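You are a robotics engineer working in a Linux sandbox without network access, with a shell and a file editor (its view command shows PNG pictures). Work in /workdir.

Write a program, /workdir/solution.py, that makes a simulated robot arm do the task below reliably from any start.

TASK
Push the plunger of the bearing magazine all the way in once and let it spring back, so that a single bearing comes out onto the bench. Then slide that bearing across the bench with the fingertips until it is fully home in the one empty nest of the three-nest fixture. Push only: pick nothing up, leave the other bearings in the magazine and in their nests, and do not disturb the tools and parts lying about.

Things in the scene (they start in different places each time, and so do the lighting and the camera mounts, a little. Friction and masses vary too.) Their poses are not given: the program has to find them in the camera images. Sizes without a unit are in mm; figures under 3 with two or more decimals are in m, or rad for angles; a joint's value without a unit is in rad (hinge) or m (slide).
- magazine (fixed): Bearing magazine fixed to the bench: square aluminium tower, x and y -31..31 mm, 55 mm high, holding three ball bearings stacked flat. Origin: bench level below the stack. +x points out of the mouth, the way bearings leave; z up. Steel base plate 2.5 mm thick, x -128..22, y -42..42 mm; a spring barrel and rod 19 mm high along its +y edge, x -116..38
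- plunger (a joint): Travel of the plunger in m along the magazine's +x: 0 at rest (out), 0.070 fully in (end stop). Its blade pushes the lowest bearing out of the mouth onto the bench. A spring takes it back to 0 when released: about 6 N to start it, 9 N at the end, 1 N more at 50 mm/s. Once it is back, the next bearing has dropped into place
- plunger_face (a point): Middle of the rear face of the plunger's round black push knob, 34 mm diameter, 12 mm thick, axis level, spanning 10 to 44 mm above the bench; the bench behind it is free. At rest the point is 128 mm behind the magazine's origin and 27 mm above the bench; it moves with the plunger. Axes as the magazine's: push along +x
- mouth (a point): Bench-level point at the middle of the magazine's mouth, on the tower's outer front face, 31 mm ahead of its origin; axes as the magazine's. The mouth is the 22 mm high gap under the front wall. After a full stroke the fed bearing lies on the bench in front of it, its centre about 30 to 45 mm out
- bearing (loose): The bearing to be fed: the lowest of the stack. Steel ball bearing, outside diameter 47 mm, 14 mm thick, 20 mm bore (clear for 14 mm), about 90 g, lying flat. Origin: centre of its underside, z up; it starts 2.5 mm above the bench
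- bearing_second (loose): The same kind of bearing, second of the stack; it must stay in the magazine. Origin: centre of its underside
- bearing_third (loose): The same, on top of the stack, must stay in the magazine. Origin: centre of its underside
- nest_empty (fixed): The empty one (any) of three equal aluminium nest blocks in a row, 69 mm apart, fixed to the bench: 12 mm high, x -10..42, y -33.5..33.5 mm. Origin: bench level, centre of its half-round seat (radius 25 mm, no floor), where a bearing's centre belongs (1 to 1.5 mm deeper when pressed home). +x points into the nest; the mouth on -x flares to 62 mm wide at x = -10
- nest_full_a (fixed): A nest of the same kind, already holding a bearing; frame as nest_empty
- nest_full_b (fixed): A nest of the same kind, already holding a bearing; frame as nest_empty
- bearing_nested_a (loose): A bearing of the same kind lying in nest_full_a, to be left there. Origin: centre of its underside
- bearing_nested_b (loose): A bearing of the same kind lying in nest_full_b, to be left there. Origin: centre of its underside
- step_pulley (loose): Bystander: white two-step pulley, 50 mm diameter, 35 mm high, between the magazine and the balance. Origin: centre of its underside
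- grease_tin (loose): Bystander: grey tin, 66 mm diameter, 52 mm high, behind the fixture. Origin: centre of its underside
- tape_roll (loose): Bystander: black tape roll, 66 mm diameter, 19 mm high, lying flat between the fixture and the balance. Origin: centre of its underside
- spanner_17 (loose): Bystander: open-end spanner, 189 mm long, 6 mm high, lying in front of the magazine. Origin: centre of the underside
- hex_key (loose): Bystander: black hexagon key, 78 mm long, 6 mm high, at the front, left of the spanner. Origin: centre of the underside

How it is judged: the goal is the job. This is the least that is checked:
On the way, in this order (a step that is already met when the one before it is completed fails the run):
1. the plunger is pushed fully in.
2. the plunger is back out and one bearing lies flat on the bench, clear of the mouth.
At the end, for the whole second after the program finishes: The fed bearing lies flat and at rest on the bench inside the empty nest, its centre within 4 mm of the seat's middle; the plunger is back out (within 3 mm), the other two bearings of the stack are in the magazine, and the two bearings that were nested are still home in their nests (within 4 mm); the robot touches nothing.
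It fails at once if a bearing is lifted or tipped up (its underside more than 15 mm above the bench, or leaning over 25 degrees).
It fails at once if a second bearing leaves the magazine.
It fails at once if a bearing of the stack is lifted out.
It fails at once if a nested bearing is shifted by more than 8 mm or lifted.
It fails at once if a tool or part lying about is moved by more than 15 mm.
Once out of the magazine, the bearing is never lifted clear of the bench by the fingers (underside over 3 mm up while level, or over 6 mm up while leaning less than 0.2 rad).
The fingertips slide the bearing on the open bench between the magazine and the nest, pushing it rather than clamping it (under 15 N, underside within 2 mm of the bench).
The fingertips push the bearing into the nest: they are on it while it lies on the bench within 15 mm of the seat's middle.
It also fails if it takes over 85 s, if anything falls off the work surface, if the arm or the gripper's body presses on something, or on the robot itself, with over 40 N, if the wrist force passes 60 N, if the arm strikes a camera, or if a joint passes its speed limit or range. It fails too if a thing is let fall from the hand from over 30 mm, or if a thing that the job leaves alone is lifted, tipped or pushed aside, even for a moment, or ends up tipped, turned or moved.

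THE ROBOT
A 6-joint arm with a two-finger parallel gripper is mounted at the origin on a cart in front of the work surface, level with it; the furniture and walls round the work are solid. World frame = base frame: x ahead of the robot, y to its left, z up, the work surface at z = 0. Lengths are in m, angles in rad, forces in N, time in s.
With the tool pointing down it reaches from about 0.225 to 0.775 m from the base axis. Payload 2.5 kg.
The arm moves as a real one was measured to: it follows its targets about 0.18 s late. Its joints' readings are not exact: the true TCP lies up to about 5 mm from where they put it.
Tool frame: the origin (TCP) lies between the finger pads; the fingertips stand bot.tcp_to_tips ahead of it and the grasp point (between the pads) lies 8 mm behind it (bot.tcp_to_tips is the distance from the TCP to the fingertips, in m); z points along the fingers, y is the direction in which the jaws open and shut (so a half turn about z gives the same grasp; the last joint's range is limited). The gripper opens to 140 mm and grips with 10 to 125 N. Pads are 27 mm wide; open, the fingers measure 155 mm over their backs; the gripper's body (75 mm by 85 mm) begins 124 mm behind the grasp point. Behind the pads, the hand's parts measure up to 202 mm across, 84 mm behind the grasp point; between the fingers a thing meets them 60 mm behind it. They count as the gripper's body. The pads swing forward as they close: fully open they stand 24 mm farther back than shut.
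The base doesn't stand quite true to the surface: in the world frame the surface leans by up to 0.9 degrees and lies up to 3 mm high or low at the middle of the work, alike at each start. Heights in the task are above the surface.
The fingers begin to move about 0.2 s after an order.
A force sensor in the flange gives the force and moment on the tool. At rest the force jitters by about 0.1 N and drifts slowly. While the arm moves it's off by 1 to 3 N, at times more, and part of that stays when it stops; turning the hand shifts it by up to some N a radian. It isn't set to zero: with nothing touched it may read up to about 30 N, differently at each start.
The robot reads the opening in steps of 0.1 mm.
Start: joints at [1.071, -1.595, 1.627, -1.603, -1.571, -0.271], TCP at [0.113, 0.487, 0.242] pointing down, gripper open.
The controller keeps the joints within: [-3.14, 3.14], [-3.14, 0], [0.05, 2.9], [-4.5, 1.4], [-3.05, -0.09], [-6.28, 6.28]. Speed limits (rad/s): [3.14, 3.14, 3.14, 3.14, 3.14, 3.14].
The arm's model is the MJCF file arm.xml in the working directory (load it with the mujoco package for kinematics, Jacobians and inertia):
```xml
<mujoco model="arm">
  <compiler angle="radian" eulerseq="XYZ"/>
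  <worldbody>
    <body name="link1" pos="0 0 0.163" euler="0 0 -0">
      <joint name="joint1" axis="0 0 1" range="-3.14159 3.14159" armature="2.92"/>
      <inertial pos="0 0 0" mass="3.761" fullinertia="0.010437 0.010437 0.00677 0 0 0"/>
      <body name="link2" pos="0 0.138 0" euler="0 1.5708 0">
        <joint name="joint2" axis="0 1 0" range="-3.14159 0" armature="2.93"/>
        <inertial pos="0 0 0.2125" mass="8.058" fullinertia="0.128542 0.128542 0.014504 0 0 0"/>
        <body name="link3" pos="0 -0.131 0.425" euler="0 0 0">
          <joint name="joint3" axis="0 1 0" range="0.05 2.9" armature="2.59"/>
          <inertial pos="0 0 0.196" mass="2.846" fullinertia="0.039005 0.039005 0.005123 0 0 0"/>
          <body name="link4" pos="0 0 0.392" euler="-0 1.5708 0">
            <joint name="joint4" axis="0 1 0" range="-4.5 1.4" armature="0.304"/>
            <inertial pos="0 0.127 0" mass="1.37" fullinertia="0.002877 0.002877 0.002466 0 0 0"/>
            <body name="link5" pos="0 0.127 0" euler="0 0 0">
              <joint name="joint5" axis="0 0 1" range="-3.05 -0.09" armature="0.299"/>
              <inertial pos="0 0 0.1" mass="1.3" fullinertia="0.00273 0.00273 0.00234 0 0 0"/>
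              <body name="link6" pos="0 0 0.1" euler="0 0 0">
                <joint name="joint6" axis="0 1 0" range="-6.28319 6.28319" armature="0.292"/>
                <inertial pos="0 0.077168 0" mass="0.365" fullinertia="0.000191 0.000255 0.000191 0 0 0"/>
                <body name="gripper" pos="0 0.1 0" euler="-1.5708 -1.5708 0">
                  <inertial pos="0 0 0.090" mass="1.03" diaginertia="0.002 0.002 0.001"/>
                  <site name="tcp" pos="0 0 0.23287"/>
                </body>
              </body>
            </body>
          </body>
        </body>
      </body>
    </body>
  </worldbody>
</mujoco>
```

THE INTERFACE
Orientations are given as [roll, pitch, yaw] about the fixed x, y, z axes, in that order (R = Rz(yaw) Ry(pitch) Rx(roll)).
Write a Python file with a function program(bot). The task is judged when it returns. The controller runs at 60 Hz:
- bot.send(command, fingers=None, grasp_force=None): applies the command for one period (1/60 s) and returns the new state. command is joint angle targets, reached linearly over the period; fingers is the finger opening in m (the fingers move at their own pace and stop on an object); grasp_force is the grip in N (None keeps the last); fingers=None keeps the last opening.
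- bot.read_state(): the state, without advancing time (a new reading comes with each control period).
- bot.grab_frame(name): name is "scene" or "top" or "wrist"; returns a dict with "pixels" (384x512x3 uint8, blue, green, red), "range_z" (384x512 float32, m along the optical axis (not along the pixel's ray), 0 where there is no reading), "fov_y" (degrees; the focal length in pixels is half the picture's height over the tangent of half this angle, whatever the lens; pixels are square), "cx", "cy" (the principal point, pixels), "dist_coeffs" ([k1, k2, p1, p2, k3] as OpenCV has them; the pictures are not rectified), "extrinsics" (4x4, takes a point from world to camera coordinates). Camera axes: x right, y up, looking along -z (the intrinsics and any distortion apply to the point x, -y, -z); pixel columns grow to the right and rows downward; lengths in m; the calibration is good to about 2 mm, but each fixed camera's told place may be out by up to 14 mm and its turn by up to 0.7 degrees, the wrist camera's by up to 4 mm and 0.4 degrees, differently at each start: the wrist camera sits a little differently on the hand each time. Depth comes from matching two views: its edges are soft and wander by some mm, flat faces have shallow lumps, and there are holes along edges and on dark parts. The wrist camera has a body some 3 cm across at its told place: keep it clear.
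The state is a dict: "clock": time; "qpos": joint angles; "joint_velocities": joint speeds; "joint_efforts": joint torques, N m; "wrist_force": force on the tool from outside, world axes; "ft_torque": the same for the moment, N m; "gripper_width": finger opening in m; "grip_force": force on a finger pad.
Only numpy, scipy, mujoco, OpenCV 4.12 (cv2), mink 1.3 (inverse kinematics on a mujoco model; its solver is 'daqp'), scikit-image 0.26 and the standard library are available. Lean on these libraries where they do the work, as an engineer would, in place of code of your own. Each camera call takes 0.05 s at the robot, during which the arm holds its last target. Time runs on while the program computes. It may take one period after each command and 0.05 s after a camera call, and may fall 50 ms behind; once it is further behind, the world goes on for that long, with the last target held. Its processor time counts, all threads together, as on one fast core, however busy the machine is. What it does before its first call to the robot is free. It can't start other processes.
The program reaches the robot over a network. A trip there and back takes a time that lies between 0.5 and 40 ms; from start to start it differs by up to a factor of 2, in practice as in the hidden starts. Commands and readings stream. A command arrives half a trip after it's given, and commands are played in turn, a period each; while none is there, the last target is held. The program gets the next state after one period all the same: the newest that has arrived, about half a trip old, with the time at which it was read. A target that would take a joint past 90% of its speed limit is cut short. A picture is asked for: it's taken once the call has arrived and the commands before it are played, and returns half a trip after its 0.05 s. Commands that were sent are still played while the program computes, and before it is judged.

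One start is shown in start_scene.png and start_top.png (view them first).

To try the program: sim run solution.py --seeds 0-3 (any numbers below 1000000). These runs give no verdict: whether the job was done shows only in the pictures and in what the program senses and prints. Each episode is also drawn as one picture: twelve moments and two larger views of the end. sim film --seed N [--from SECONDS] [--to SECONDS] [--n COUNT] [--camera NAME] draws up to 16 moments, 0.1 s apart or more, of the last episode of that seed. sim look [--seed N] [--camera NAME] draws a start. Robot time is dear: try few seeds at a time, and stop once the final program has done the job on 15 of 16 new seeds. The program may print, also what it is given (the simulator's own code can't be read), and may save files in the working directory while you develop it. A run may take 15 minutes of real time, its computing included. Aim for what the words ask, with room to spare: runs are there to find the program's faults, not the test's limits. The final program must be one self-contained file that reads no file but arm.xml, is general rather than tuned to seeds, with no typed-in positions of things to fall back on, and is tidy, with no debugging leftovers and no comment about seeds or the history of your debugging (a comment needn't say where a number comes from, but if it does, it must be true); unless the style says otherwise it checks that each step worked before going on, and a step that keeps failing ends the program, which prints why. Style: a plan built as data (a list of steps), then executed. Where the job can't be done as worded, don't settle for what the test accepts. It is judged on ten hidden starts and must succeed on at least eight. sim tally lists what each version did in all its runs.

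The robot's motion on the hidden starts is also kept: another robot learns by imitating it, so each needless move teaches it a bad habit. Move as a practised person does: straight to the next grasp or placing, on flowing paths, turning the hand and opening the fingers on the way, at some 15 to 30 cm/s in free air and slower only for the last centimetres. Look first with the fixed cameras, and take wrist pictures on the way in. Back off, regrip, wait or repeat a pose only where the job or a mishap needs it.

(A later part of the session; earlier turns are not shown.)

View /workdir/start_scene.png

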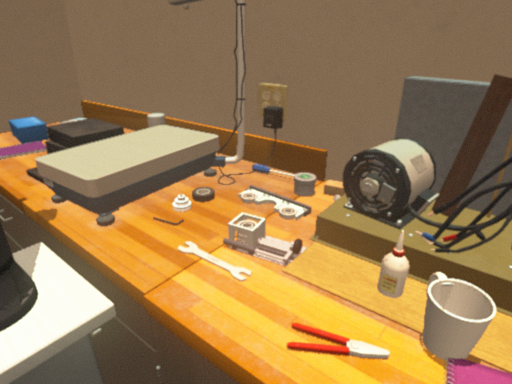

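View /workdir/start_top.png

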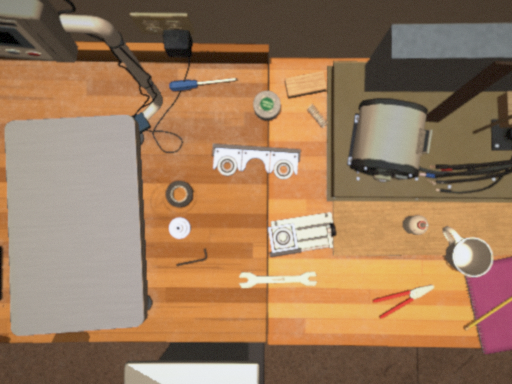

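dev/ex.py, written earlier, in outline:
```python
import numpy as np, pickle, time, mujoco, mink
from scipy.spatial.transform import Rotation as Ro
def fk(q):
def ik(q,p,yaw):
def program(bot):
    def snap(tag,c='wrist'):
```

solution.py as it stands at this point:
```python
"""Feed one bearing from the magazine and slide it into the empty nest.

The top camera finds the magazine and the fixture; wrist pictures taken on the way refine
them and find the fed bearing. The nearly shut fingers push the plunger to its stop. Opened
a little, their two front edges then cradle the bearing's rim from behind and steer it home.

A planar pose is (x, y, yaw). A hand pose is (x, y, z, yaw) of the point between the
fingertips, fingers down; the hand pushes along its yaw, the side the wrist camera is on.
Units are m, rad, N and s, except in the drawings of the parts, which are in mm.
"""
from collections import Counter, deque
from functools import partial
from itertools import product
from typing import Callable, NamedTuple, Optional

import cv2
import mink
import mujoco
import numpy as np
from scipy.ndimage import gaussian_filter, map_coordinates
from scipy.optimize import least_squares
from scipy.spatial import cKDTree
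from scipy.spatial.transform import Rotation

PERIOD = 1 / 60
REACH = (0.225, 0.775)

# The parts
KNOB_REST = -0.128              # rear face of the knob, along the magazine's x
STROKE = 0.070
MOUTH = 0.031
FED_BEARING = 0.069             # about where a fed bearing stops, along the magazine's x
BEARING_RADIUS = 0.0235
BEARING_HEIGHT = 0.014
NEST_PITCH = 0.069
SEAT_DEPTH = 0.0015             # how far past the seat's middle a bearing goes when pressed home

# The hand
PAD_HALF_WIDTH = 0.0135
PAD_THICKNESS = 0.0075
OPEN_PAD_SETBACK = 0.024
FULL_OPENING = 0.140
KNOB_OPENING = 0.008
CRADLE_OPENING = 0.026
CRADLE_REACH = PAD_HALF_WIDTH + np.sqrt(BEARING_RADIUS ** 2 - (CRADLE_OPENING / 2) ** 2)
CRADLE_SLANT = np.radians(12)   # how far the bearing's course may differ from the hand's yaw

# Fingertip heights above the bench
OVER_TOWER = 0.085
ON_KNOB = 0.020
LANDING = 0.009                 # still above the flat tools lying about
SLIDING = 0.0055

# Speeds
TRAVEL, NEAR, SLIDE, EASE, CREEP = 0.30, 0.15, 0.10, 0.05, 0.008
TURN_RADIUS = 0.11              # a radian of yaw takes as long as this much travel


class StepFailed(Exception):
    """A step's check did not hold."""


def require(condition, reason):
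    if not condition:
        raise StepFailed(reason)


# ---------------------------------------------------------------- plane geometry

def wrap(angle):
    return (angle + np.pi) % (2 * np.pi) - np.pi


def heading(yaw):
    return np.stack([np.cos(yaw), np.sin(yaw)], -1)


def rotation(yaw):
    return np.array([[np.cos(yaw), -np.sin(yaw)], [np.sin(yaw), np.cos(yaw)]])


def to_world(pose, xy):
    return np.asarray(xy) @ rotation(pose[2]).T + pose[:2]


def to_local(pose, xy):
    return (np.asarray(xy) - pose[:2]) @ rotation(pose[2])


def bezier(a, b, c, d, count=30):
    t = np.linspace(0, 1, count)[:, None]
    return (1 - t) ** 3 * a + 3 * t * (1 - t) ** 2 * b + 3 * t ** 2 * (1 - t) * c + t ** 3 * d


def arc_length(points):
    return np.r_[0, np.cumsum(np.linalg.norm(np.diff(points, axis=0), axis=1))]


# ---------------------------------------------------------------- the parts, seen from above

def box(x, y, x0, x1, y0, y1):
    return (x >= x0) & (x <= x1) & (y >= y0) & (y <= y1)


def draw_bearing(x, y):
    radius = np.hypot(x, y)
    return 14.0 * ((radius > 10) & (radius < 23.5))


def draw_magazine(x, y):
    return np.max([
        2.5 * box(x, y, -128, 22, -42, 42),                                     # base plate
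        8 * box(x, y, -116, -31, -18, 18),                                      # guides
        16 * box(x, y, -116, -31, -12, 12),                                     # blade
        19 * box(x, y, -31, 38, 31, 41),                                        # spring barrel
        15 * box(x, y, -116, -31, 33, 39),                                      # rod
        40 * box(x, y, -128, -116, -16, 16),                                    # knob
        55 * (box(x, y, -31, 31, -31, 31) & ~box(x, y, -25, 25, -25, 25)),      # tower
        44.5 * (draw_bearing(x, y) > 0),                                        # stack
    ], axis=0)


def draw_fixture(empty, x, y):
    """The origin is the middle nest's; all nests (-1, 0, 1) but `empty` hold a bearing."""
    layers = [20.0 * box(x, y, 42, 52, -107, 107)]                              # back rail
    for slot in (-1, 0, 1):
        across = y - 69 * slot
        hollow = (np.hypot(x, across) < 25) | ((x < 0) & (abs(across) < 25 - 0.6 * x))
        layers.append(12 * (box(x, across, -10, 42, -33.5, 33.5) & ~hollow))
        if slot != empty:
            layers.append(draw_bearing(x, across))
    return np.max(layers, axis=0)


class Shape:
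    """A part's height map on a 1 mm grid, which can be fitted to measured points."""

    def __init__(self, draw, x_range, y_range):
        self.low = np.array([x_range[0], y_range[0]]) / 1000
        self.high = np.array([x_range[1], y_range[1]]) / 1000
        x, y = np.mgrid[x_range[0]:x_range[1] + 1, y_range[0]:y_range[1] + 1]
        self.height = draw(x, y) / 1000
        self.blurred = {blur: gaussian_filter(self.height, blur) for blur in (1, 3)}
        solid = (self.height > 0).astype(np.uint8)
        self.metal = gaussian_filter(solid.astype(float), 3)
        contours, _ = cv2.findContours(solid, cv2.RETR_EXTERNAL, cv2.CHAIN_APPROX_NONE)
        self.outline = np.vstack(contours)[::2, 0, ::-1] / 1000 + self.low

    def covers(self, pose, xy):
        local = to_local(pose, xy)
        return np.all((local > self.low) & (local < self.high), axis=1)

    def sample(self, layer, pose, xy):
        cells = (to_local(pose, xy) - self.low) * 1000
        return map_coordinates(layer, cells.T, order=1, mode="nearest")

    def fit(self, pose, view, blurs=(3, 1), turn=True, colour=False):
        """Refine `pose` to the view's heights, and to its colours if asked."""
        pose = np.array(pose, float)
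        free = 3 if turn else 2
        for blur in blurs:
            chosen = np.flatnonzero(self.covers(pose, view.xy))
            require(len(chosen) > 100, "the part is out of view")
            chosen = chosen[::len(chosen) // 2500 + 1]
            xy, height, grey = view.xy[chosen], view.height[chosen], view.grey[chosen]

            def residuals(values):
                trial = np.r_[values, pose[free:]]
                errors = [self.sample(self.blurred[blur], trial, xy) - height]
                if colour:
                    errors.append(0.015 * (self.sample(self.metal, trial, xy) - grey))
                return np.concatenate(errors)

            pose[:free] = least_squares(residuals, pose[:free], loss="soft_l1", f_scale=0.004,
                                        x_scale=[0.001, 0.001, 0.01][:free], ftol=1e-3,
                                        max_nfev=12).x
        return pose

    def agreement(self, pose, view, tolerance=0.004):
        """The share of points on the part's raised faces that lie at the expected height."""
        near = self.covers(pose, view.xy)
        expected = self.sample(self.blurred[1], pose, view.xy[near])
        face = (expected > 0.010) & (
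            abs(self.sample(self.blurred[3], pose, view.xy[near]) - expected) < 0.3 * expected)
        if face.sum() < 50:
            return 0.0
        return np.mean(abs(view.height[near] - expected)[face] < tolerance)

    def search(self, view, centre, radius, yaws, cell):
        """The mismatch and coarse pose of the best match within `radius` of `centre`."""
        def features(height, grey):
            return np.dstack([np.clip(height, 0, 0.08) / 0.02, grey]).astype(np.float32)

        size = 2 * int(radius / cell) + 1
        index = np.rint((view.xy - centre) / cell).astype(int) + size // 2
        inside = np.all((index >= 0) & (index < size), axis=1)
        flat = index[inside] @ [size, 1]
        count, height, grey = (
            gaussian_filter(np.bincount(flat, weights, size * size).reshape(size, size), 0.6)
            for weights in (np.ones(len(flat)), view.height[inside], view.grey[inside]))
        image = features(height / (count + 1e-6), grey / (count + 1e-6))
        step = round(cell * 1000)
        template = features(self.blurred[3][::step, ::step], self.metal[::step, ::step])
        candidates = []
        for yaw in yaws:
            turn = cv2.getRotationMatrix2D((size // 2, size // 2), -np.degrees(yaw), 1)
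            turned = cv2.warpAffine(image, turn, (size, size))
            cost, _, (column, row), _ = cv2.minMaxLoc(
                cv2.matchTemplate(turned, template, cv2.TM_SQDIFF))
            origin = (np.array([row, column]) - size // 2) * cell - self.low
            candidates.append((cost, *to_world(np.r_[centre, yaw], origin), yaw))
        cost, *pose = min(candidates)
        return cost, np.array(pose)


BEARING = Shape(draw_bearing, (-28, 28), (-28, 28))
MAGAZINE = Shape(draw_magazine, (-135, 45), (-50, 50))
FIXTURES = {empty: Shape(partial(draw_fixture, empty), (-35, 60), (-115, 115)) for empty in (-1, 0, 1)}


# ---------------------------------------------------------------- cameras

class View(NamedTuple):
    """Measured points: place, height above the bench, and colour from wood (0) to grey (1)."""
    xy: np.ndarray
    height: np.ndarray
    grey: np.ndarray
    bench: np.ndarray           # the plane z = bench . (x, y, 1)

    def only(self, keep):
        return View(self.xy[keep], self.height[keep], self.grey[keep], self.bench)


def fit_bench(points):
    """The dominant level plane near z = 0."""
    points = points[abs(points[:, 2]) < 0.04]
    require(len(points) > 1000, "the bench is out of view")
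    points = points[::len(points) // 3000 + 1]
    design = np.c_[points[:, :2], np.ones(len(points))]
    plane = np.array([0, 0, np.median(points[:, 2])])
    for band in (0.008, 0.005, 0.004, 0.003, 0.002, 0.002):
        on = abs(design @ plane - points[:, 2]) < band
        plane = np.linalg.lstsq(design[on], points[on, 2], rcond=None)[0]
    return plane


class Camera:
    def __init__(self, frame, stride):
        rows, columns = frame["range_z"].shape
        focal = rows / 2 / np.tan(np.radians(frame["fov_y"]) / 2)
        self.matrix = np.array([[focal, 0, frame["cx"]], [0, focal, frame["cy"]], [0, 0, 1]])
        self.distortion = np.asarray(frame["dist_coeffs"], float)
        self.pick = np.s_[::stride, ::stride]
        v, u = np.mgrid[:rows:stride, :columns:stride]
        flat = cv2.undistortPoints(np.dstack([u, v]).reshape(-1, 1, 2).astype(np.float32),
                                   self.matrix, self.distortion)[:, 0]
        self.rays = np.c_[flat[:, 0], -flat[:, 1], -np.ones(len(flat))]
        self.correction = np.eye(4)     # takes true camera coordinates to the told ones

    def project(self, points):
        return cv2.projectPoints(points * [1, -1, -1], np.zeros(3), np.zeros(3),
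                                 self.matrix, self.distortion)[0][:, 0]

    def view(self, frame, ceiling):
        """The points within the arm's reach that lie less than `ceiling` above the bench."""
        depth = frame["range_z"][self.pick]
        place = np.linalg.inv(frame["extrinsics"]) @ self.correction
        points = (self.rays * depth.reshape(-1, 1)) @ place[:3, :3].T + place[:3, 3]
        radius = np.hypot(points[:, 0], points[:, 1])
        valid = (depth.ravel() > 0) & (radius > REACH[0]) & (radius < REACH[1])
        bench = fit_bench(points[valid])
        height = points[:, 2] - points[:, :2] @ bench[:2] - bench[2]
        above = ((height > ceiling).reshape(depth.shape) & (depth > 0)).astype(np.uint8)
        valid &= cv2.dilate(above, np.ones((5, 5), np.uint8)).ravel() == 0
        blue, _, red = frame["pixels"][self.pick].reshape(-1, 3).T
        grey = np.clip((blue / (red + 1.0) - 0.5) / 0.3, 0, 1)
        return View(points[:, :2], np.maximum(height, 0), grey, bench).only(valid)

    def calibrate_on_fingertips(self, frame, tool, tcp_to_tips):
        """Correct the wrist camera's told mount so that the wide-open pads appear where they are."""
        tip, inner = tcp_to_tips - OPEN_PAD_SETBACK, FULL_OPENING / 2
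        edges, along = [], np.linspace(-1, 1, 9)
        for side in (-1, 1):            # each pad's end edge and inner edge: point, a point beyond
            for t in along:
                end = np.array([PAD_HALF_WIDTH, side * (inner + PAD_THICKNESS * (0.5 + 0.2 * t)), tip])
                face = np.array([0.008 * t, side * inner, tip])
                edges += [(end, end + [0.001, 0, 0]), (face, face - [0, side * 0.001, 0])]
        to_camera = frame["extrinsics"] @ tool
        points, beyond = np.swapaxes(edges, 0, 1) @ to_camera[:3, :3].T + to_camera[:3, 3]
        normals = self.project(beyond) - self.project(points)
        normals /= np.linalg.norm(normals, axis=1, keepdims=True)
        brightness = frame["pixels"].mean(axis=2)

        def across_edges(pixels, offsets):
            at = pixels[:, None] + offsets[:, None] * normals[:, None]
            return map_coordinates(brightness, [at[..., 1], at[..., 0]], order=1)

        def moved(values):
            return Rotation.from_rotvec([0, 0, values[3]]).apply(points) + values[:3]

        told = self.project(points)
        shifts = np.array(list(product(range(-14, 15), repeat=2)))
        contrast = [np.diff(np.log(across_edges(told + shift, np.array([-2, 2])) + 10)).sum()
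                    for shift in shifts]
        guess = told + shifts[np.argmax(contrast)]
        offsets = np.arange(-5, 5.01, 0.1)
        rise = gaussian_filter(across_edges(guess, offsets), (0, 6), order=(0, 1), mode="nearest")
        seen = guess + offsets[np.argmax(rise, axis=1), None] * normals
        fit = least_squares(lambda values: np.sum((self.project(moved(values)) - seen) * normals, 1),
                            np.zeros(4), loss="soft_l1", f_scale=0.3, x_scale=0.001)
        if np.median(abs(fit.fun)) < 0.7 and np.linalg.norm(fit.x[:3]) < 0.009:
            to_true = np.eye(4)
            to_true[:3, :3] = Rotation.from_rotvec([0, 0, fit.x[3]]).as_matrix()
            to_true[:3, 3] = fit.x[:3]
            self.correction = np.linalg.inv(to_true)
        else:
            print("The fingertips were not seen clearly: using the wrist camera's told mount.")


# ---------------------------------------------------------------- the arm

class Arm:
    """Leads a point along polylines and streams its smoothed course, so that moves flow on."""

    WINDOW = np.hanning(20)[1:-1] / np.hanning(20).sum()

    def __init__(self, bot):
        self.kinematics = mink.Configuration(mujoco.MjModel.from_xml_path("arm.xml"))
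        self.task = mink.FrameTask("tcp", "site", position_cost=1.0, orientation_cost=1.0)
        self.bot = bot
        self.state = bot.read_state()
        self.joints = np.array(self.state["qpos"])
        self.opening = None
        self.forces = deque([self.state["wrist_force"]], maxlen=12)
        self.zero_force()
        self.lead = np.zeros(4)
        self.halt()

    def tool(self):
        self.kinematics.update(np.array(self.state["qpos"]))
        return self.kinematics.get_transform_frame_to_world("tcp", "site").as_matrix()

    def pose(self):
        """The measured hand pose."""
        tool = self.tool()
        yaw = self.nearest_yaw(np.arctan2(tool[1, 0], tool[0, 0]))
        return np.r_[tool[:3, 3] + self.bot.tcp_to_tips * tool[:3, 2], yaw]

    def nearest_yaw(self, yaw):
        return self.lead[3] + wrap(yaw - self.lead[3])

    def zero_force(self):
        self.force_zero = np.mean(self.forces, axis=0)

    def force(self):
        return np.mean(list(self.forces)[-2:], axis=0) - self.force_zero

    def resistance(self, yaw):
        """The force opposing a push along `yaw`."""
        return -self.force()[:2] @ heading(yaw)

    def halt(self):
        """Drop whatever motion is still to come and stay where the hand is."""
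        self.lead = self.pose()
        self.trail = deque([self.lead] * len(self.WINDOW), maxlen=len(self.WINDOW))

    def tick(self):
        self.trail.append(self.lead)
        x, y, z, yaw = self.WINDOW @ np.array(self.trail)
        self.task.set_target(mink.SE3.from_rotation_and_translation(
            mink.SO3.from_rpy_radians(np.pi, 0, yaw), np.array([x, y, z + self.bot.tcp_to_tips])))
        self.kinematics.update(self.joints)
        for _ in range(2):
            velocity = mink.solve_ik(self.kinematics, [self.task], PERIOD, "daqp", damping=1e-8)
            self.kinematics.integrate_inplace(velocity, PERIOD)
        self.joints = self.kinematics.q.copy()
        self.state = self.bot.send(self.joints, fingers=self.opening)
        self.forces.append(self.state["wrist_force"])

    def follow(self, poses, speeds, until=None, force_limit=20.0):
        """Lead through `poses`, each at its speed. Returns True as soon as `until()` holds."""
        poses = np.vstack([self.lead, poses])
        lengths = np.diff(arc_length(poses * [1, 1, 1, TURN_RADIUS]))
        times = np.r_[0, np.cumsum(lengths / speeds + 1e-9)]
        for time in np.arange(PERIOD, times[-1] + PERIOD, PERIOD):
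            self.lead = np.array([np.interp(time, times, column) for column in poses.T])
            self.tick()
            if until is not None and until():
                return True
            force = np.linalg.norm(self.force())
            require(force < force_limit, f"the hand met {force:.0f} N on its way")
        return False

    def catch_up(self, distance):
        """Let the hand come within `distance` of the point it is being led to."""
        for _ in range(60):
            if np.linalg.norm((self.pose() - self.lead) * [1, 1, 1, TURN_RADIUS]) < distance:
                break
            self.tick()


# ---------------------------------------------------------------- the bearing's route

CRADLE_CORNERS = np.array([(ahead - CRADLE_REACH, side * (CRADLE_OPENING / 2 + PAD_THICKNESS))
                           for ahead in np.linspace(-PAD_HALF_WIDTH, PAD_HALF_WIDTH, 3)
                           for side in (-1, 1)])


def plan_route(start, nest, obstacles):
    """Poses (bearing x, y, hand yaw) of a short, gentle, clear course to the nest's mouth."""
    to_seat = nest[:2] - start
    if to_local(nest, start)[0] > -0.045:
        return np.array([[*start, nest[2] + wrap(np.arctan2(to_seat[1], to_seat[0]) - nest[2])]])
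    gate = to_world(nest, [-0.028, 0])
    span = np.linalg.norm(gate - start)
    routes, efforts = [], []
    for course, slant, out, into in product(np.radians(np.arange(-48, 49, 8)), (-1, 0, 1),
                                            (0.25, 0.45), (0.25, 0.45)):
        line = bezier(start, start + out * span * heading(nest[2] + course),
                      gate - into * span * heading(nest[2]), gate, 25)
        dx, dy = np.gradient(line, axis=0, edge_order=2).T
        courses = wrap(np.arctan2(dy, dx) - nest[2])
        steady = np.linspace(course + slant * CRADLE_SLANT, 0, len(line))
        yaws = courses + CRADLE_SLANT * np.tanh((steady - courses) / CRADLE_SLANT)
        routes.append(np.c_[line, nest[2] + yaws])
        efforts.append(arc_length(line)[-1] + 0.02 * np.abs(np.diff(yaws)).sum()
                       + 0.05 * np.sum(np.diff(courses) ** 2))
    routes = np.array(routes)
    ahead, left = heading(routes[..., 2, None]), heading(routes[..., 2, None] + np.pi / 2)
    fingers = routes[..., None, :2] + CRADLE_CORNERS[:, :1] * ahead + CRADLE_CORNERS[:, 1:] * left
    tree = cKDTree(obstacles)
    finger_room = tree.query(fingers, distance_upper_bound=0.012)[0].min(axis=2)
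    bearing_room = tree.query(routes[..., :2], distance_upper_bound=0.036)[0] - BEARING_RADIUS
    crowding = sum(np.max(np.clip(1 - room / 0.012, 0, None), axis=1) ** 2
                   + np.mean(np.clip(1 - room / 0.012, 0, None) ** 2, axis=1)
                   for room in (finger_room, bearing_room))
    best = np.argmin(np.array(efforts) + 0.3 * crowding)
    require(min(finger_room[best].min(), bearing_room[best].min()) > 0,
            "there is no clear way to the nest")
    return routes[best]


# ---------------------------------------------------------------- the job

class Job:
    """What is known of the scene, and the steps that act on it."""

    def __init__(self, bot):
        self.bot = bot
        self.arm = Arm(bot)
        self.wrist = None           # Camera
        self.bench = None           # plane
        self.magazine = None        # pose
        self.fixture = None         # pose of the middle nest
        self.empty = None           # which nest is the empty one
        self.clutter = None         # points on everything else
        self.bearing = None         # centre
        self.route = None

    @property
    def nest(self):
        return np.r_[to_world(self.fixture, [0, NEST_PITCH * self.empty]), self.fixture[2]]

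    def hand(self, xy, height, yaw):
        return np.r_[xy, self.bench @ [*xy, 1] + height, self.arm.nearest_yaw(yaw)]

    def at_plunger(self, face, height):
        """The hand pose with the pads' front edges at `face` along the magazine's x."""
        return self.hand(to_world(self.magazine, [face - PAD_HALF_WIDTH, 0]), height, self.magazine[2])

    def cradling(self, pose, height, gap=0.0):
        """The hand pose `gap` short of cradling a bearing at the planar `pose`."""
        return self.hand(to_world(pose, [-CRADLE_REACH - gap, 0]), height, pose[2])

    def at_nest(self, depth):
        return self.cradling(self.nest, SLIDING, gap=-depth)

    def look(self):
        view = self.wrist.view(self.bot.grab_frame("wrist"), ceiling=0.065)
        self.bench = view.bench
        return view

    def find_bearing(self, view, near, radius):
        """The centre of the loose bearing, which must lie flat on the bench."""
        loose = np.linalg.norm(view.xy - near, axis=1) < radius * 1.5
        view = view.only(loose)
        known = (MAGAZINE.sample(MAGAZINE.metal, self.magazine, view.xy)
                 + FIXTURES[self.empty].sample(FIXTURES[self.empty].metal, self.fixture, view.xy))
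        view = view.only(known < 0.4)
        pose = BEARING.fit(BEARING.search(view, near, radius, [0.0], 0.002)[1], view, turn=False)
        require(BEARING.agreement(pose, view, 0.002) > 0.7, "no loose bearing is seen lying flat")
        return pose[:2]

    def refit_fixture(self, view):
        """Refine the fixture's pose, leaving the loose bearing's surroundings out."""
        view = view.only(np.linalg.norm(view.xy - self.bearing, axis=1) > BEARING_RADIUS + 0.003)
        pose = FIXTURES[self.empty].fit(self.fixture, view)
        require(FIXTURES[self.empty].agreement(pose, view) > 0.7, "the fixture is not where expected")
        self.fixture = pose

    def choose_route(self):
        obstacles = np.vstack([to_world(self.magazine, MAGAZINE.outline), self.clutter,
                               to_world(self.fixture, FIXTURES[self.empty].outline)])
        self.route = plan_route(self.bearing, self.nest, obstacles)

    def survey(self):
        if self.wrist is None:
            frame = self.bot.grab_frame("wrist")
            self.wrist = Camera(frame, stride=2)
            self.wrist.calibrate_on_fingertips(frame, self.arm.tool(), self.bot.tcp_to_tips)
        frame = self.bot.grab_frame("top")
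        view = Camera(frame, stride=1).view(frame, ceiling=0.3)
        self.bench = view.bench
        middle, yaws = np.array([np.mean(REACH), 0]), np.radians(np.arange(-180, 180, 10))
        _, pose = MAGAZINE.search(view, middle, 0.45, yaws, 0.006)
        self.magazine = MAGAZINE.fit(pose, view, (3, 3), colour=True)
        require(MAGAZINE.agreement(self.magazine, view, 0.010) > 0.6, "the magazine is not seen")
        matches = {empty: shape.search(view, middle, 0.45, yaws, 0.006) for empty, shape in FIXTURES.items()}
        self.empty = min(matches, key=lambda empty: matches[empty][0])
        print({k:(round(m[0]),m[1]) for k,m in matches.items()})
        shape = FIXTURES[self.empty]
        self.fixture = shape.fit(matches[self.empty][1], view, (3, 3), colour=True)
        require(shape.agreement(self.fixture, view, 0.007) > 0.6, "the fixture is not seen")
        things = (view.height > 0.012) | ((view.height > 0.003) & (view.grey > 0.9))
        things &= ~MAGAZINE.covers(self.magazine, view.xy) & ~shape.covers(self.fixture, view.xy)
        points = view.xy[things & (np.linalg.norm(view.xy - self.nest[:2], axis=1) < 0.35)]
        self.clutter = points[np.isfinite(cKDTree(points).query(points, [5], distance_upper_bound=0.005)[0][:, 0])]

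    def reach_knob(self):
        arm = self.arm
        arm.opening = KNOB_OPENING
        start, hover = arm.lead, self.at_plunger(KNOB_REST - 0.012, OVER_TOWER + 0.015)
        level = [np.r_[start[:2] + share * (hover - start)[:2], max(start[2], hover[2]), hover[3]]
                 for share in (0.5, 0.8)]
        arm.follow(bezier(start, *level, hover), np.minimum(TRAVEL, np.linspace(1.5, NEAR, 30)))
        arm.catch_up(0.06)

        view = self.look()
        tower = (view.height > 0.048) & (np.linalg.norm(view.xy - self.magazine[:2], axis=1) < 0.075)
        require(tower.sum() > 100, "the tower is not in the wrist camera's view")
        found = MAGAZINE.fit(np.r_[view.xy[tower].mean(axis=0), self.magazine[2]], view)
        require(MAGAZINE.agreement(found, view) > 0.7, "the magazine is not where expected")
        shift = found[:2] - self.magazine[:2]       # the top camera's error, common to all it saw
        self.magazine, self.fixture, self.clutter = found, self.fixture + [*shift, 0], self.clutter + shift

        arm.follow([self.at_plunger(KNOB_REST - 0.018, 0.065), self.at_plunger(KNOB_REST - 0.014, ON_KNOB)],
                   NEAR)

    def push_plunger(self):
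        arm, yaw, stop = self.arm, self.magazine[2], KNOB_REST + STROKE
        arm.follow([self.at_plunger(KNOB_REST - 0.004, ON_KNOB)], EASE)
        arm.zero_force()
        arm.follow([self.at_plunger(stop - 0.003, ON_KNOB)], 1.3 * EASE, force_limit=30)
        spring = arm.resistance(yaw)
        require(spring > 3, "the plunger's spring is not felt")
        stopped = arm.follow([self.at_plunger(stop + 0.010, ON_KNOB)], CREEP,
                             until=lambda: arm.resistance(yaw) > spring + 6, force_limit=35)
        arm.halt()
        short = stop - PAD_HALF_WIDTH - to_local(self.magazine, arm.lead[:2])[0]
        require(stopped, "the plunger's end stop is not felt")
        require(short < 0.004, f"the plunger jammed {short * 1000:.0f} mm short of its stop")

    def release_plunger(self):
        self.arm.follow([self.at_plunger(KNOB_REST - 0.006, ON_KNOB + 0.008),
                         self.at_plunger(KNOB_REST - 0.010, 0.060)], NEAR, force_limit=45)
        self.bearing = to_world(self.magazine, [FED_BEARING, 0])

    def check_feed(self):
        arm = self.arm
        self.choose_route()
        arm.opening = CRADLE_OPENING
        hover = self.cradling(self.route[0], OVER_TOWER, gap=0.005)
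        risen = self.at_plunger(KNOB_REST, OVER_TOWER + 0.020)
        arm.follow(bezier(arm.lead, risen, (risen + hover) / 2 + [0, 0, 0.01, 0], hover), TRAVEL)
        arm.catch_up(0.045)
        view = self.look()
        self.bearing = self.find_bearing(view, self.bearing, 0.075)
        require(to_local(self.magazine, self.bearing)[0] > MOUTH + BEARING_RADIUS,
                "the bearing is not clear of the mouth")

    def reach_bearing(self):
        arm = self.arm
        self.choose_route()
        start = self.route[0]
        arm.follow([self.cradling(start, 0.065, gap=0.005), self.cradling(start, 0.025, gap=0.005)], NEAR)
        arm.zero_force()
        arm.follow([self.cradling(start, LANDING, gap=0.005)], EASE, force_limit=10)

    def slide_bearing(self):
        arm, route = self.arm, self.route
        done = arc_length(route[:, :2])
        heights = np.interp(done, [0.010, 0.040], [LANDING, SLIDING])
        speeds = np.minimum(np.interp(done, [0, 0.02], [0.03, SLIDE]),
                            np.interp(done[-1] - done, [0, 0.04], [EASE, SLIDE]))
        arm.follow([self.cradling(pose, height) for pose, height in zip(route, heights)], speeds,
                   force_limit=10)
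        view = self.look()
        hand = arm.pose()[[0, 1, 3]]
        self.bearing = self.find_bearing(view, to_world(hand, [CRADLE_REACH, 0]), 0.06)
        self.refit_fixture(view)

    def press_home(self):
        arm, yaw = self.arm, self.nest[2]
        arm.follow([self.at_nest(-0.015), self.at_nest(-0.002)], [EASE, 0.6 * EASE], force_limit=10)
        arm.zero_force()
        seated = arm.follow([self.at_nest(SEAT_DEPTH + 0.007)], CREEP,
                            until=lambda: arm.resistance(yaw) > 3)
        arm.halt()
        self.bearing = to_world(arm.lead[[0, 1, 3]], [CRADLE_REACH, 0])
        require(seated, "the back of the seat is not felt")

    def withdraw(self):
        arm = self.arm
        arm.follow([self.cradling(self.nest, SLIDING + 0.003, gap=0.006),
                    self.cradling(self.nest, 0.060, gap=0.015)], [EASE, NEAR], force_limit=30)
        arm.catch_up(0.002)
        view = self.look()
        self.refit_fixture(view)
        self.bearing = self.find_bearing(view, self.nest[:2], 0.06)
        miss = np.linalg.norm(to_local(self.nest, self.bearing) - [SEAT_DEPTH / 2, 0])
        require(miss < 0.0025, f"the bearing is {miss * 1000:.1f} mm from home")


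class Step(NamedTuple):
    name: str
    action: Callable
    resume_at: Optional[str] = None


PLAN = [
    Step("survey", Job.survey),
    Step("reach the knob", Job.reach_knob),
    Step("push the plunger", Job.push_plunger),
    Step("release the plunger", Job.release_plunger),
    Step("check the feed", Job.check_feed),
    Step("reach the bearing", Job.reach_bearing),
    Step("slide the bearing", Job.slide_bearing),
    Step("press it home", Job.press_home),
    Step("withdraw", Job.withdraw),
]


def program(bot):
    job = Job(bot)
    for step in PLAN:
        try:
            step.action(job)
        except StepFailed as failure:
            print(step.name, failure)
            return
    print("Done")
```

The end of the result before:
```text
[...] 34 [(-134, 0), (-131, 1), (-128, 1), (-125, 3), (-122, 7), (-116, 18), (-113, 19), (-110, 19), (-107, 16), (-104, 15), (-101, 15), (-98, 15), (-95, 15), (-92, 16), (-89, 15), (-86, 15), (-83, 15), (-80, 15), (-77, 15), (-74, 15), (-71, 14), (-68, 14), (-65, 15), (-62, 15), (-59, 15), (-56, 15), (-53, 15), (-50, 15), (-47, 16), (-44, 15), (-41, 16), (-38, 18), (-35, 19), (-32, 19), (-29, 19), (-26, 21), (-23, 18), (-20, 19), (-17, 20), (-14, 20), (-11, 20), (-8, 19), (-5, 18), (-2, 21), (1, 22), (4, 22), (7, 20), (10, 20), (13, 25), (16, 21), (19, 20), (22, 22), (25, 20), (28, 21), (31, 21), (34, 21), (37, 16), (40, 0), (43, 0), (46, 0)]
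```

```bash
cd /workdir; python - <<'E'
s=open('solution.py').read()
s=s.replace("        print({k:(round(m[0]),m[1]) for k,m in matches.items()})\n","")
s=s.replace("0.45, yaws, 0.006","0.42, yaws, 0.008")
s=s.replace("PERIOD = 1 / 60","cv2.setNumThreads(1)\n\nPERIOD = 1 / 60")
s=s.replace("import gaussian_filter, map_coordinates","import gaussian_filter, map_coordinates, morphological_gradient")
s=s.replace("        solid = (self.height > 0)","        self.faces = 1.0 * ((self.height > 0.010) & (morphological_gradient(self.height, 5) == 0))\n        solid = (self.height > 0)")
a=s.index("        near = self.covers(pose, view.xy)");b=s.index("    def search")
s=s[:a]+'''        view = view.only(self.covers(pose, view.xy))
        view = view.only(self.sample(self.faces, pose, view.xy) > 0.9)
        if len(view.xy) < 50:
            return 0.0
        return np.mean(abs(view.height - self.sample(self.height, pose, view.xy)) < tolerance)

'''+s[b:]
a=s.index("    routes, efforts = [], []");b=s.index("    crowding = sum")
s=s[:a]+'''    course, slant, out, into = np.array(list(product(
        np.radians(np.arange(-48, 49, 6)), (-1, 0, 1), (0.25, 0.45), (0.25, 0.45)))).T[..., None]
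    lines = bezier(start, start + span * out[..., None] * heading(nest[2] + course),
                   gate - span * into[..., None] * heading(nest[2]), gate)
    tangents = np.gradient(lines, axis=1, edge_order=2)
    courses = wrap(np.arctan2(tangents[..., 1], tangents[..., 0]) - nest[2])
    steady = (course + slant * CRADLE_SLANT) * np.linspace(1, 0, lines.shape[1])
    yaws = nest[2] + courses + CRADLE_SLANT * np.tanh((steady - courses) / CRADLE_SLANT)
    effort = np.sum(np.linalg.norm(np.diff(lines, axis=1), axis=2)
                    + 0.02 * abs(np.diff(yaws)) + 0.05 * np.diff(courses) ** 2, axis=1)

    ahead, left = heading(yaws[..., None]), heading(yaws[..., None] + np.pi / 2)
    fingers = lines[:, :, None] + CRADLE_CORNERS[:, :1] * ahead + CRADLE_CORNERS[:, 1:] * left
    room_at = distance_map(obstacles, (start + gate) / 2, span / 2 + 0.1)
    finger_room, bearing_room = room_at(fingers).min(axis=2), room_at(lines) - BEARING_RADIUS
'''+s[b:]
s=s.replace("np.array(efforts) + 0.3","effort + 0.3").replace("    return routes[best]","    return np.c_[lines[best], yaws[best]]")
s=s.replace("def plan_route(",'''def distance_map(points, centre, radius):
    """A function giving the distance to the nearest of `points`, good to 1 mm round `centre`."""
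    size = int(2000 * radius)

    def cells(xy):
        index = np.clip(np.rint((xy - centre + radius) * 1000).astype(int), 0, size - 1)
        return index[..., 0], index[..., 1]

    free = np.ones((size, size), np.uint8)
    free[cells(points)] = 0
    distances = cv2.distanceTransform(free, cv2.DIST_L2, 5) / 1000
    return lambda xy: distances[cells(xy)]


def plan_route(''')
open('solution.py','w').write(s)
E
python dev/off.py | head -18
cat > dev/mk.py <<'E'
# builds dev/logged.py = solution.py + recorder
s=open('solution.py').read()
s+='''
import pickle as _p, time as _t, os as _o
_program=program
def program(bot):
    L=[];F=[];jobs=[];marks=[]
    class B:
        tcp_to_tips=bot.tcp_to_tips
        def read_state(s): return bot.read_state()
        def send(s,q,**k):
            r=bot.send(q,**k);L.append((np.array(q),r));return r
        def grab_frame(s,n):
            f=bot.grab_frame(n);F.append((n,f,bot.read_state()));return f
    def wrapstep(st):
        def act(job):
            jobs[:]=[job]
            try: st.action(job)
            finally: marks.append((st.name,bot.read_state()['clock'],{k:getattr(job,k) for k in('magazine','fixture','empty','bearing','bench','route')},job.wrist.correction))
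        return st._replace(action=act)
    PLAN[:]=[wrapstep(s) for s in PLAN]
    #HOOK
    try: _program(B())
    finally:
        n='dev/run_%d_%d.pkl'%(_t.time(),np.random.default_rng().integers(1000));print(n)
        _p.dump((L,F,marks),open(n,'wb'))
'''
import sys
if len(sys.argv)>1: s=s.replace('#HOOK',open(sys.argv[1]).read().strip())
open('dev/logged.py','w').write(s)
E
cat > dev/show.py <<'E'
import sys,pickle,glob,numpy as np,cv2
sys.path[:0]=['.','dev']
import solution as S
from ex import fk
np.set_printoptions(precision=1,suppress=True,linewidth=200)
p=sys.argv[1] if len(sys.argv)>1 else sorted(glob.glob('dev/run_*'))[-1]
L,F,M=pickle.load(open(p,'rb'))
t=np.array([s['clock'] for q,s in L]);C=np.array([fk(q)[:3,3] for q,s in L]);TT=np.array([fk(s['qpos']) for q,s in L]);A=TT[:,:3,3];Fo=np.array([s['wrist_force'] for q,s in L]);yaw=np.arctan2(TT[:,1,0],TT[:,0,0])
for n,c,d,_ in M:
    nest=np.r_[S.to_world(d['fixture'],[0,.069*d['empty']]),d['fixture'][2]]
    print('%-22s %.2f'%(n,c),'mag',d['magazine']*1000,'nest',nest*1000,*(() if d['bearing'] is None else('b/mag',S.to_local(d['magazine'],d['bearing'])*1000,'b/nest',S.to_local(nest,d['bearing'])*1000)))
W,H=1600,200;ims=[]
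def plot(ys,lo,hi,name):
    im=np.full((H,W,3),255,np.uint8);X=lambda t_:(t_/t[-1]*(W-1)).astype(int)
    for n,c,_,_ in M: x=int(c/t[-1]*(W-1));cv2.line(im,(x,0),(x,H),(200,200,200));cv2.putText(im,n[:9],(x-70,H-5),0,.4,(0,0,0))
    for v in np.linspace(lo,hi,6)[1:-1]: y=int((hi-v)/(hi-lo)*H);cv2.line(im,(0,y),(W,y),(230,230,230));cv2.putText(im,'%.3g'%v,(0,y),0,.4,(0,0,0))
    for y,c in zip(ys,[(0,0,255),(0,160,0),(255,0,0)]): cv2.polylines(im,[np.c_[X(t),(hi-y)/(hi-lo)*H].astype(np.int32)],False,c)
    cv2.putText(im,name+' (T=%.1f)'%t[-1],(60,15),0,.5,(0,0,0));ims.append(im)
sp=lambda P:np.linalg.norm(np.gradient(P,axis=0),axis=1)/np.maximum(np.gradient(t),1/120)
plot([sp(C),sp(A)],0,.4,'speed cmd/act');plot([A[:,2]-.011-np.c_[A[:,:2],np.ones(len(A))]@M[-1][2]['bench']],0,.15,'tip height');plot((Fo-Fo[0]).T,-30,20,'force');plot([np.degrees(yaw)],-50,125,'yaw')
fr=[f['pixels'] for n,f,_ in F if n=='wrist'][1:5];fr+= [fr[0]*0]*(4-len(fr))
ims.append(cv2.resize(np.hstack(fr),(W,300),interpolation=cv2.INTER_AREA));cv2.imwrite('dev/a.png',np.vstack(ims))
if len(sys.argv)>2:
  for n,c,d,_ in M:
    if n in('push the plunger','press it home'):
        nest=np.r_[S.to_world(d['fixture'],[0,.069*d['empty']]),d['fixture'][2]];fr=d['magazine'] if 'plun' in n else nest;off=.0135 if 'plun' in n else S.CRADLE_REACH
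        k=np.flatnonzero((t>c-.9)&(t<c+.45))[::3];print(n)
        for i in k: print('%.2f'%(t[i]-c),(S.to_local(fr,C[i,:2])+[off,0])*1000,(S.to_local(fr,A[i,:2])+[off,0])*1000,np.r_[(Fo[i]-Fo[0])[:2]@S.rotation(fr[2]),(Fo[i]-Fo[0])[2]],'%.1f %.1f'%(L[i][1]['gripper_width']*1000,L[i][1]['grip_force']))
E
python dev/mk.py; sim run dev/logged.py --seeds 0; python dev/show.py $(ls dev/run_*|tail -1) v
```

View /workdir/dev/a.png

```text
0.84 [ 0.4376 -0.2302  1.3997] [ 0.6609 -0.1378  0.1128] -1 [-0.0014  0.0027  0.0001] [ 0.0109  0.0709 -0.0692 -0.0934] [ 0.0136  0.0696 -0.0705 -0.0929] 0.90 0.95
  route 0.03162541500000016 [-15. -14. -11. -10.  -9.  -6.  -0.   6.]
0.87 [ 0.4185 -0.2486  1.6056] [ 0.6466 -0.1386 -0.0611] 0 [-0.0002  0.0004 -0.003 ] [ 0.0142  0.0702 -0.0696 -0.0959] [ 0.0139  0.0698 -0.07   -0.0928] 0.90 0.92
  route 0.01841238600000006 [-7.  0.  4.  5.  5.  3. -0. -4.]
0.85 [ 0.4309 -0.1759  1.7454] [ 0.6463 -0.1291 -0.0942] 1 [ 0.0025  0.0016 -0.0017] [ 0.0115  0.0675 -0.0724 -0.0947] [ 0.0136  0.0699 -0.0701 -0.0925] 0.89 0.92
  route 0.019608287999999696 [ 3.  6.  8.  7.  6.  3. -1. -5.]
0.75 [ 0.452  -0.2339  1.369 ] [ 0.6286 -0.1268  0.0825] 0 [-0.0011  0.0025 -0.0018] [ 0.0118  0.0715 -0.0687 -0.095 ] [ 0.014   0.0701 -0.07   -0.0928] 0.91 0.95
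  route 0.01856738499999988 [-22. -10.   3.  12.  17.  18.  12.   4.]
0.78 [ 0.4545 -0.2019  1.4585] [ 0.664  -0.121  -0.0357] 0 [-0.0015 -0.0033 -0.0009] [ 0.0168  0.0712 -0.0687 -0.0929] [ 0.0135  0.0698 -0.07   -0.0926] 0.88 0.91
  route 0.022877577000000038 [-17. -10.  -5.  -3.  -2.  -2.  -3.  -3.]
0.74 [ 0.45   -0.2151  1.4013] [ 0.6459 -0.1115  0.1083] -1 [-0.0004 -0.0016  0.0018] [ 0.0148  0.0703 -0.0696 -0.0912] [ 0.0135  0.0698 -0.0702 -0.0931] 0.86 0.92
  route 0.022611719000000363 [-15. -14. -11.  -9.  -7.  -4.   1.   5.]
[ 0.452  -0.2339  1.369 ] [ 0.6286 -0.1268  0.0825]
a [ 0.6243 -0.1315  0.0858] 0.9991974317817014 -0.0007249920765214852 0.008577648999999354 0.017659112000000476
moving [ 0.6244 -0.1313  0.0838] 1.0 -0.0012863373834385962 0.008401529000000352 0.015459969000000129
b [ 0.4493 -0.2363  1.3571] 0.9112781954887218 -0.002589037947727424 0.008233245000001332 0.02269744999999901
c [ 0.4485 -0.2347  1.3648] 0.8795074758135444 -0.0007866794137116927 0.008726233999999167 0.02299538000000112
d [ 0.6249 -0.1292  0.0876] 1.0 -0.0011683632679910065 0.008853874999999789 0.026961884000000325
seed 0: ran (15.86 s, 0.26 s of it while the program computed)
  peaks (forces smoothed over 0.04 s; joint_speed as a share of its limit): {'wrist_N': 19.06, 'joint_speed': 0.67}
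  printed:
    Done
    dev/run_1799215041_370.pkl
seed 0 drawn, picture: /workdir/pics/film_8_0.png
1 run
survey                 0.38 mag [ 452.1 -233.3 1367.4] nest [ 628.8 -127.2   78.8]
reach the knob         4.33 mag [ 449.1 -237.3 1368.1] nest [ 625.8 -131.1   78.8]
push the plunger       6.87 mag [ 449.1 -237.3 1368.1] nest [ 625.8 -131.1   78.8]
release the plunger    7.62 mag [ 449.1 -237.3 1368.1] nest [ 625.8 -131.1   78.8] b/mag [69.  0.] b/nest [-165.4  -25.6]
check the feed         8.88 mag [ 449.1 -237.3 1368.1] nest [ 625.8 -131.1   78.8] b/mag [64.5  0.6] b/nest [-167.2  -29.8]
reach the bearing      9.63 mag [ 449.1 -237.3 1368.1] nest [ 625.8 -131.1   78.8] b/mag [64.5  0.6] b/nest [-167.2  -29.8]
slide the bearing      12.08 mag [ 449.1 -237.3 1368.1] nest [ 624.8 -129.1   86.7] b/mag [ 125.6 -111.8] b/nest [-41.4  -4.1]
press it home          13.53 mag [ 449.1 -237.3 1368.1] nest [ 624.8 -129.1   86.7] b/mag [ 141.7 -151.6] b/nest [ 1.3 -0. ]
withdraw               14.55 mag [ 449.1 -237.3 1368.1] nest [ 624.7 -129.3   86.9] b/mag [ 141.4 -150.9] b/nest [0.7 0.1]
push the plunger
-0.90 [-59.6   0. ] [-65.4   0.1] [-10.3   5.1   6.8] 8.0 4.9
-0.85 [-59.2   0. ] [-63.9   0.2] [-9.2  5.9  6.2] 8.0 4.9
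-0.80 [-58.8   0. ] [-62.9   0.2] [-9.3  5.5  6.6] 8.0 4.8
-0.75 [-58.4   0. ] [-62.1   0.2] [-9.4  5.8  6. ] 8.0 4.8
-0.70 [-58.   0.] [-61.5   0.2] [-9.6  5.7  6.7] 8.0 4.8
-0.65 [-57.6   0. ] [-61.    0.2] [-10.4   5.1   6.7] 8.0 4.8
-0.60 [-57.2   0. ] [-60.5   0.2] [-10.3   5.6   6.4] 8.0 4.8
-0.55 [-56.8   0. ] [-60.1   0.2] [-9.8  5.7  7. ] 8.0 4.8
-0.50 [-56.4   0. ] [-59.7   0.2] [-9.8  5.5  7.1] 8.0 4.8
-0.45 [-56.   0.] [-59.2   0.2] [-10.    5.5   6.4] 8.0 4.8
-0.40 [-55.6   0. ] [-58.8   0.2] [-10.    5.8   7. ] 8.0 4.8
-0.35 [-55.2   0. ] [-58.4   0.2] [-10.2   5.7   6.9] 8.0 4.8
-0.30 [-54.8   0. ] [-58.    0.2] [-10.4   5.9   6.6] 8.0 4.8
-0.25 [-54.4   0. ] [-57.6   0.2] [-9.6  5.9  7.1] 8.0 4.8
-0.20 [-54.   0.] [-57.2   0.2] [-9.8  5.7  7. ] 8.0 4.9
-0.15 [-53.6   0. ] [-56.8   0.2] [-9.7  5.9  7. ] 8.0 4.9
-0.10 [-53.2   0. ] [-56.5   0.2] [-12.3   6.    6. ] 8.0 6.0
-0.05 [-52.8   0. ] [-56.4   0.2] [-14.5   5.7   4.2] 8.0 7.2
0.00 [-52.4   0. ] [-56.3   0.2] [-16.7   5.6   2.9] 8.0 8.4
0.05 [-56.5   0.2] [-56.3   0.2] [-19.3   5.3   2. ] 8.0 9.7
0.10 [-57.6   0.2] [-56.5   0.3] [-16.2   4.5  -0.1] 8.0 8.1
0.15 [-60.5   0.2] [-56.7   0.3] [-10.5   3.7  -0.8] 8.0 5.2
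0.20 [-65.8   0.2] [-57.1   0.3] [-7.6  3.1 -1.5] 8.0 4.0
0.25 [-72.6   0.1] [-58.6   0.4] [-6.2  1.4 -4.7] 8.0 3.8
0.30 [-80.    0.1] [-61.3   0.4] [-4.9  0.  -6.1] 8.0 3.4
0.35 [-87.5   0.1] [-65.4   0.4] [-4.1  0.8 -6. ] 8.0 2.9
0.40 [-94.9   0.1] [-70.7   0.3] [-3.5  1.2 -4.9] 8.0 2.6
press it home
-0.88 [-9.6  0. ] [-16.1  -0.3] [ 7.1 -9.3 -0.1] 26.0 0.1
-0.83 [-8.1  0. ] [-14.2  -0.2] [ 6.9 -9.5 -0.2] 26.0 0.1
-0.78 [-6.6  0. ] [-12.5  -0.1] [ 6.3 -9.1  0.6] 26.0 0.1
-0.73 [-5.1  0. ] [-10.9  -0.1] [ 7.3 -8.9 -0.4] 26.0 0.1
-0.68 [-3.7  0. ] [-9.3 -0.1] [ 6.5 -9.5  0.2] 26.0 0.1
-0.63 [-2.6  0. ] [-7.7 -0. ] [ 6.6 -9.6 -0.2] 26.0 0.1
-0.58 [-1.8  0. ] [-6.3 -0. ] [  6.8 -10.2  -0. ] 26.0 0.1
-0.53 [-1.3  0. ] [-4.9 -0. ] [ 7.3 -9.5  0. ] 26.0 0.1
-0.48 [-0.9  0. ] [-3.8 -0. ] [ 7.2 -9.6 -0.1] 26.0 0.1
-0.43 [-0.5  0. ] [-2.8 -0. ] [ 7.2 -8.9 -0.5] 26.0 0.1
-0.38 [-0.1  0. ] [-2.1 -0. ] [ 7.2 -9.5 -0.3] 26.0 0.1
-0.33 [0.3 0. ] [-1.5 -0. ] [ 6.7 -9.4  0.2] 26.0 0.1
-0.28 [0.7 0. ] [-0.9 -0. ] [ 6.3 -9.7 -0.5] 26.0 0.1
-0.23 [1.1 0. ] [-0.5  0. ] [  6.4 -10.3  -0.8] 26.0 0.1
-0.18 [1.5 0. ] [-0. -0.] [ 6.1 -9.7  0.1] 26.0 0.1
-0.13 [1.9 0. ] [ 0.4 -0. ] [ 5.7 -9.4 -0.1] 26.0 0.1
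-0.08 [2.3 0. ] [0.8 0. ] [ 5.6 -8.8  0.1] 26.0 0.1
-0.03 [2.7 0. ] [ 1.2 -0. ] [ 4.6 -8.8  0.4] 26.0 0.7
0.02 [ 1.3 -0. ] [1.4 0. ] [ 2.3 -8.5  1.7] 26.0 1.7
0.07 [ 1.2 -0. ] [1.6 0. ] [ 0.4 -8.8  3.5] 26.0 2.7
0.12 [ 0.7 -0. ] [ 1.5 -0. ] [ 1.5 -8.9  2.8] 26.0 2.1
0.17 [-0.4 -0. ] [ 1.4 -0.1] [ 3.6 -9.4  1.6] 26.0 1.4
0.22 [-2.2 -0. ] [ 1.1 -0. ] [ 6.3 -9.4 -0.2] 26.0 0.4
0.27 [-4.3 -0. ] [ 0.6 -0. ] [ 7.4 -9.6 -0.1] 26.0 0.0
0.32 [-6.1 -0. ] [-0.4  0. ] [ 7.2 -9.   0.1] 26.0 0.0
0.37 [-7.7 -0. ] [-1.8  0. ] [ 6.7 -8.9 -0.7] 26.0 0.0
0.42 [-9. -0.] [-3.4  0.1] [ 6.2 -9.  -0.9] 26.0 0.0
```

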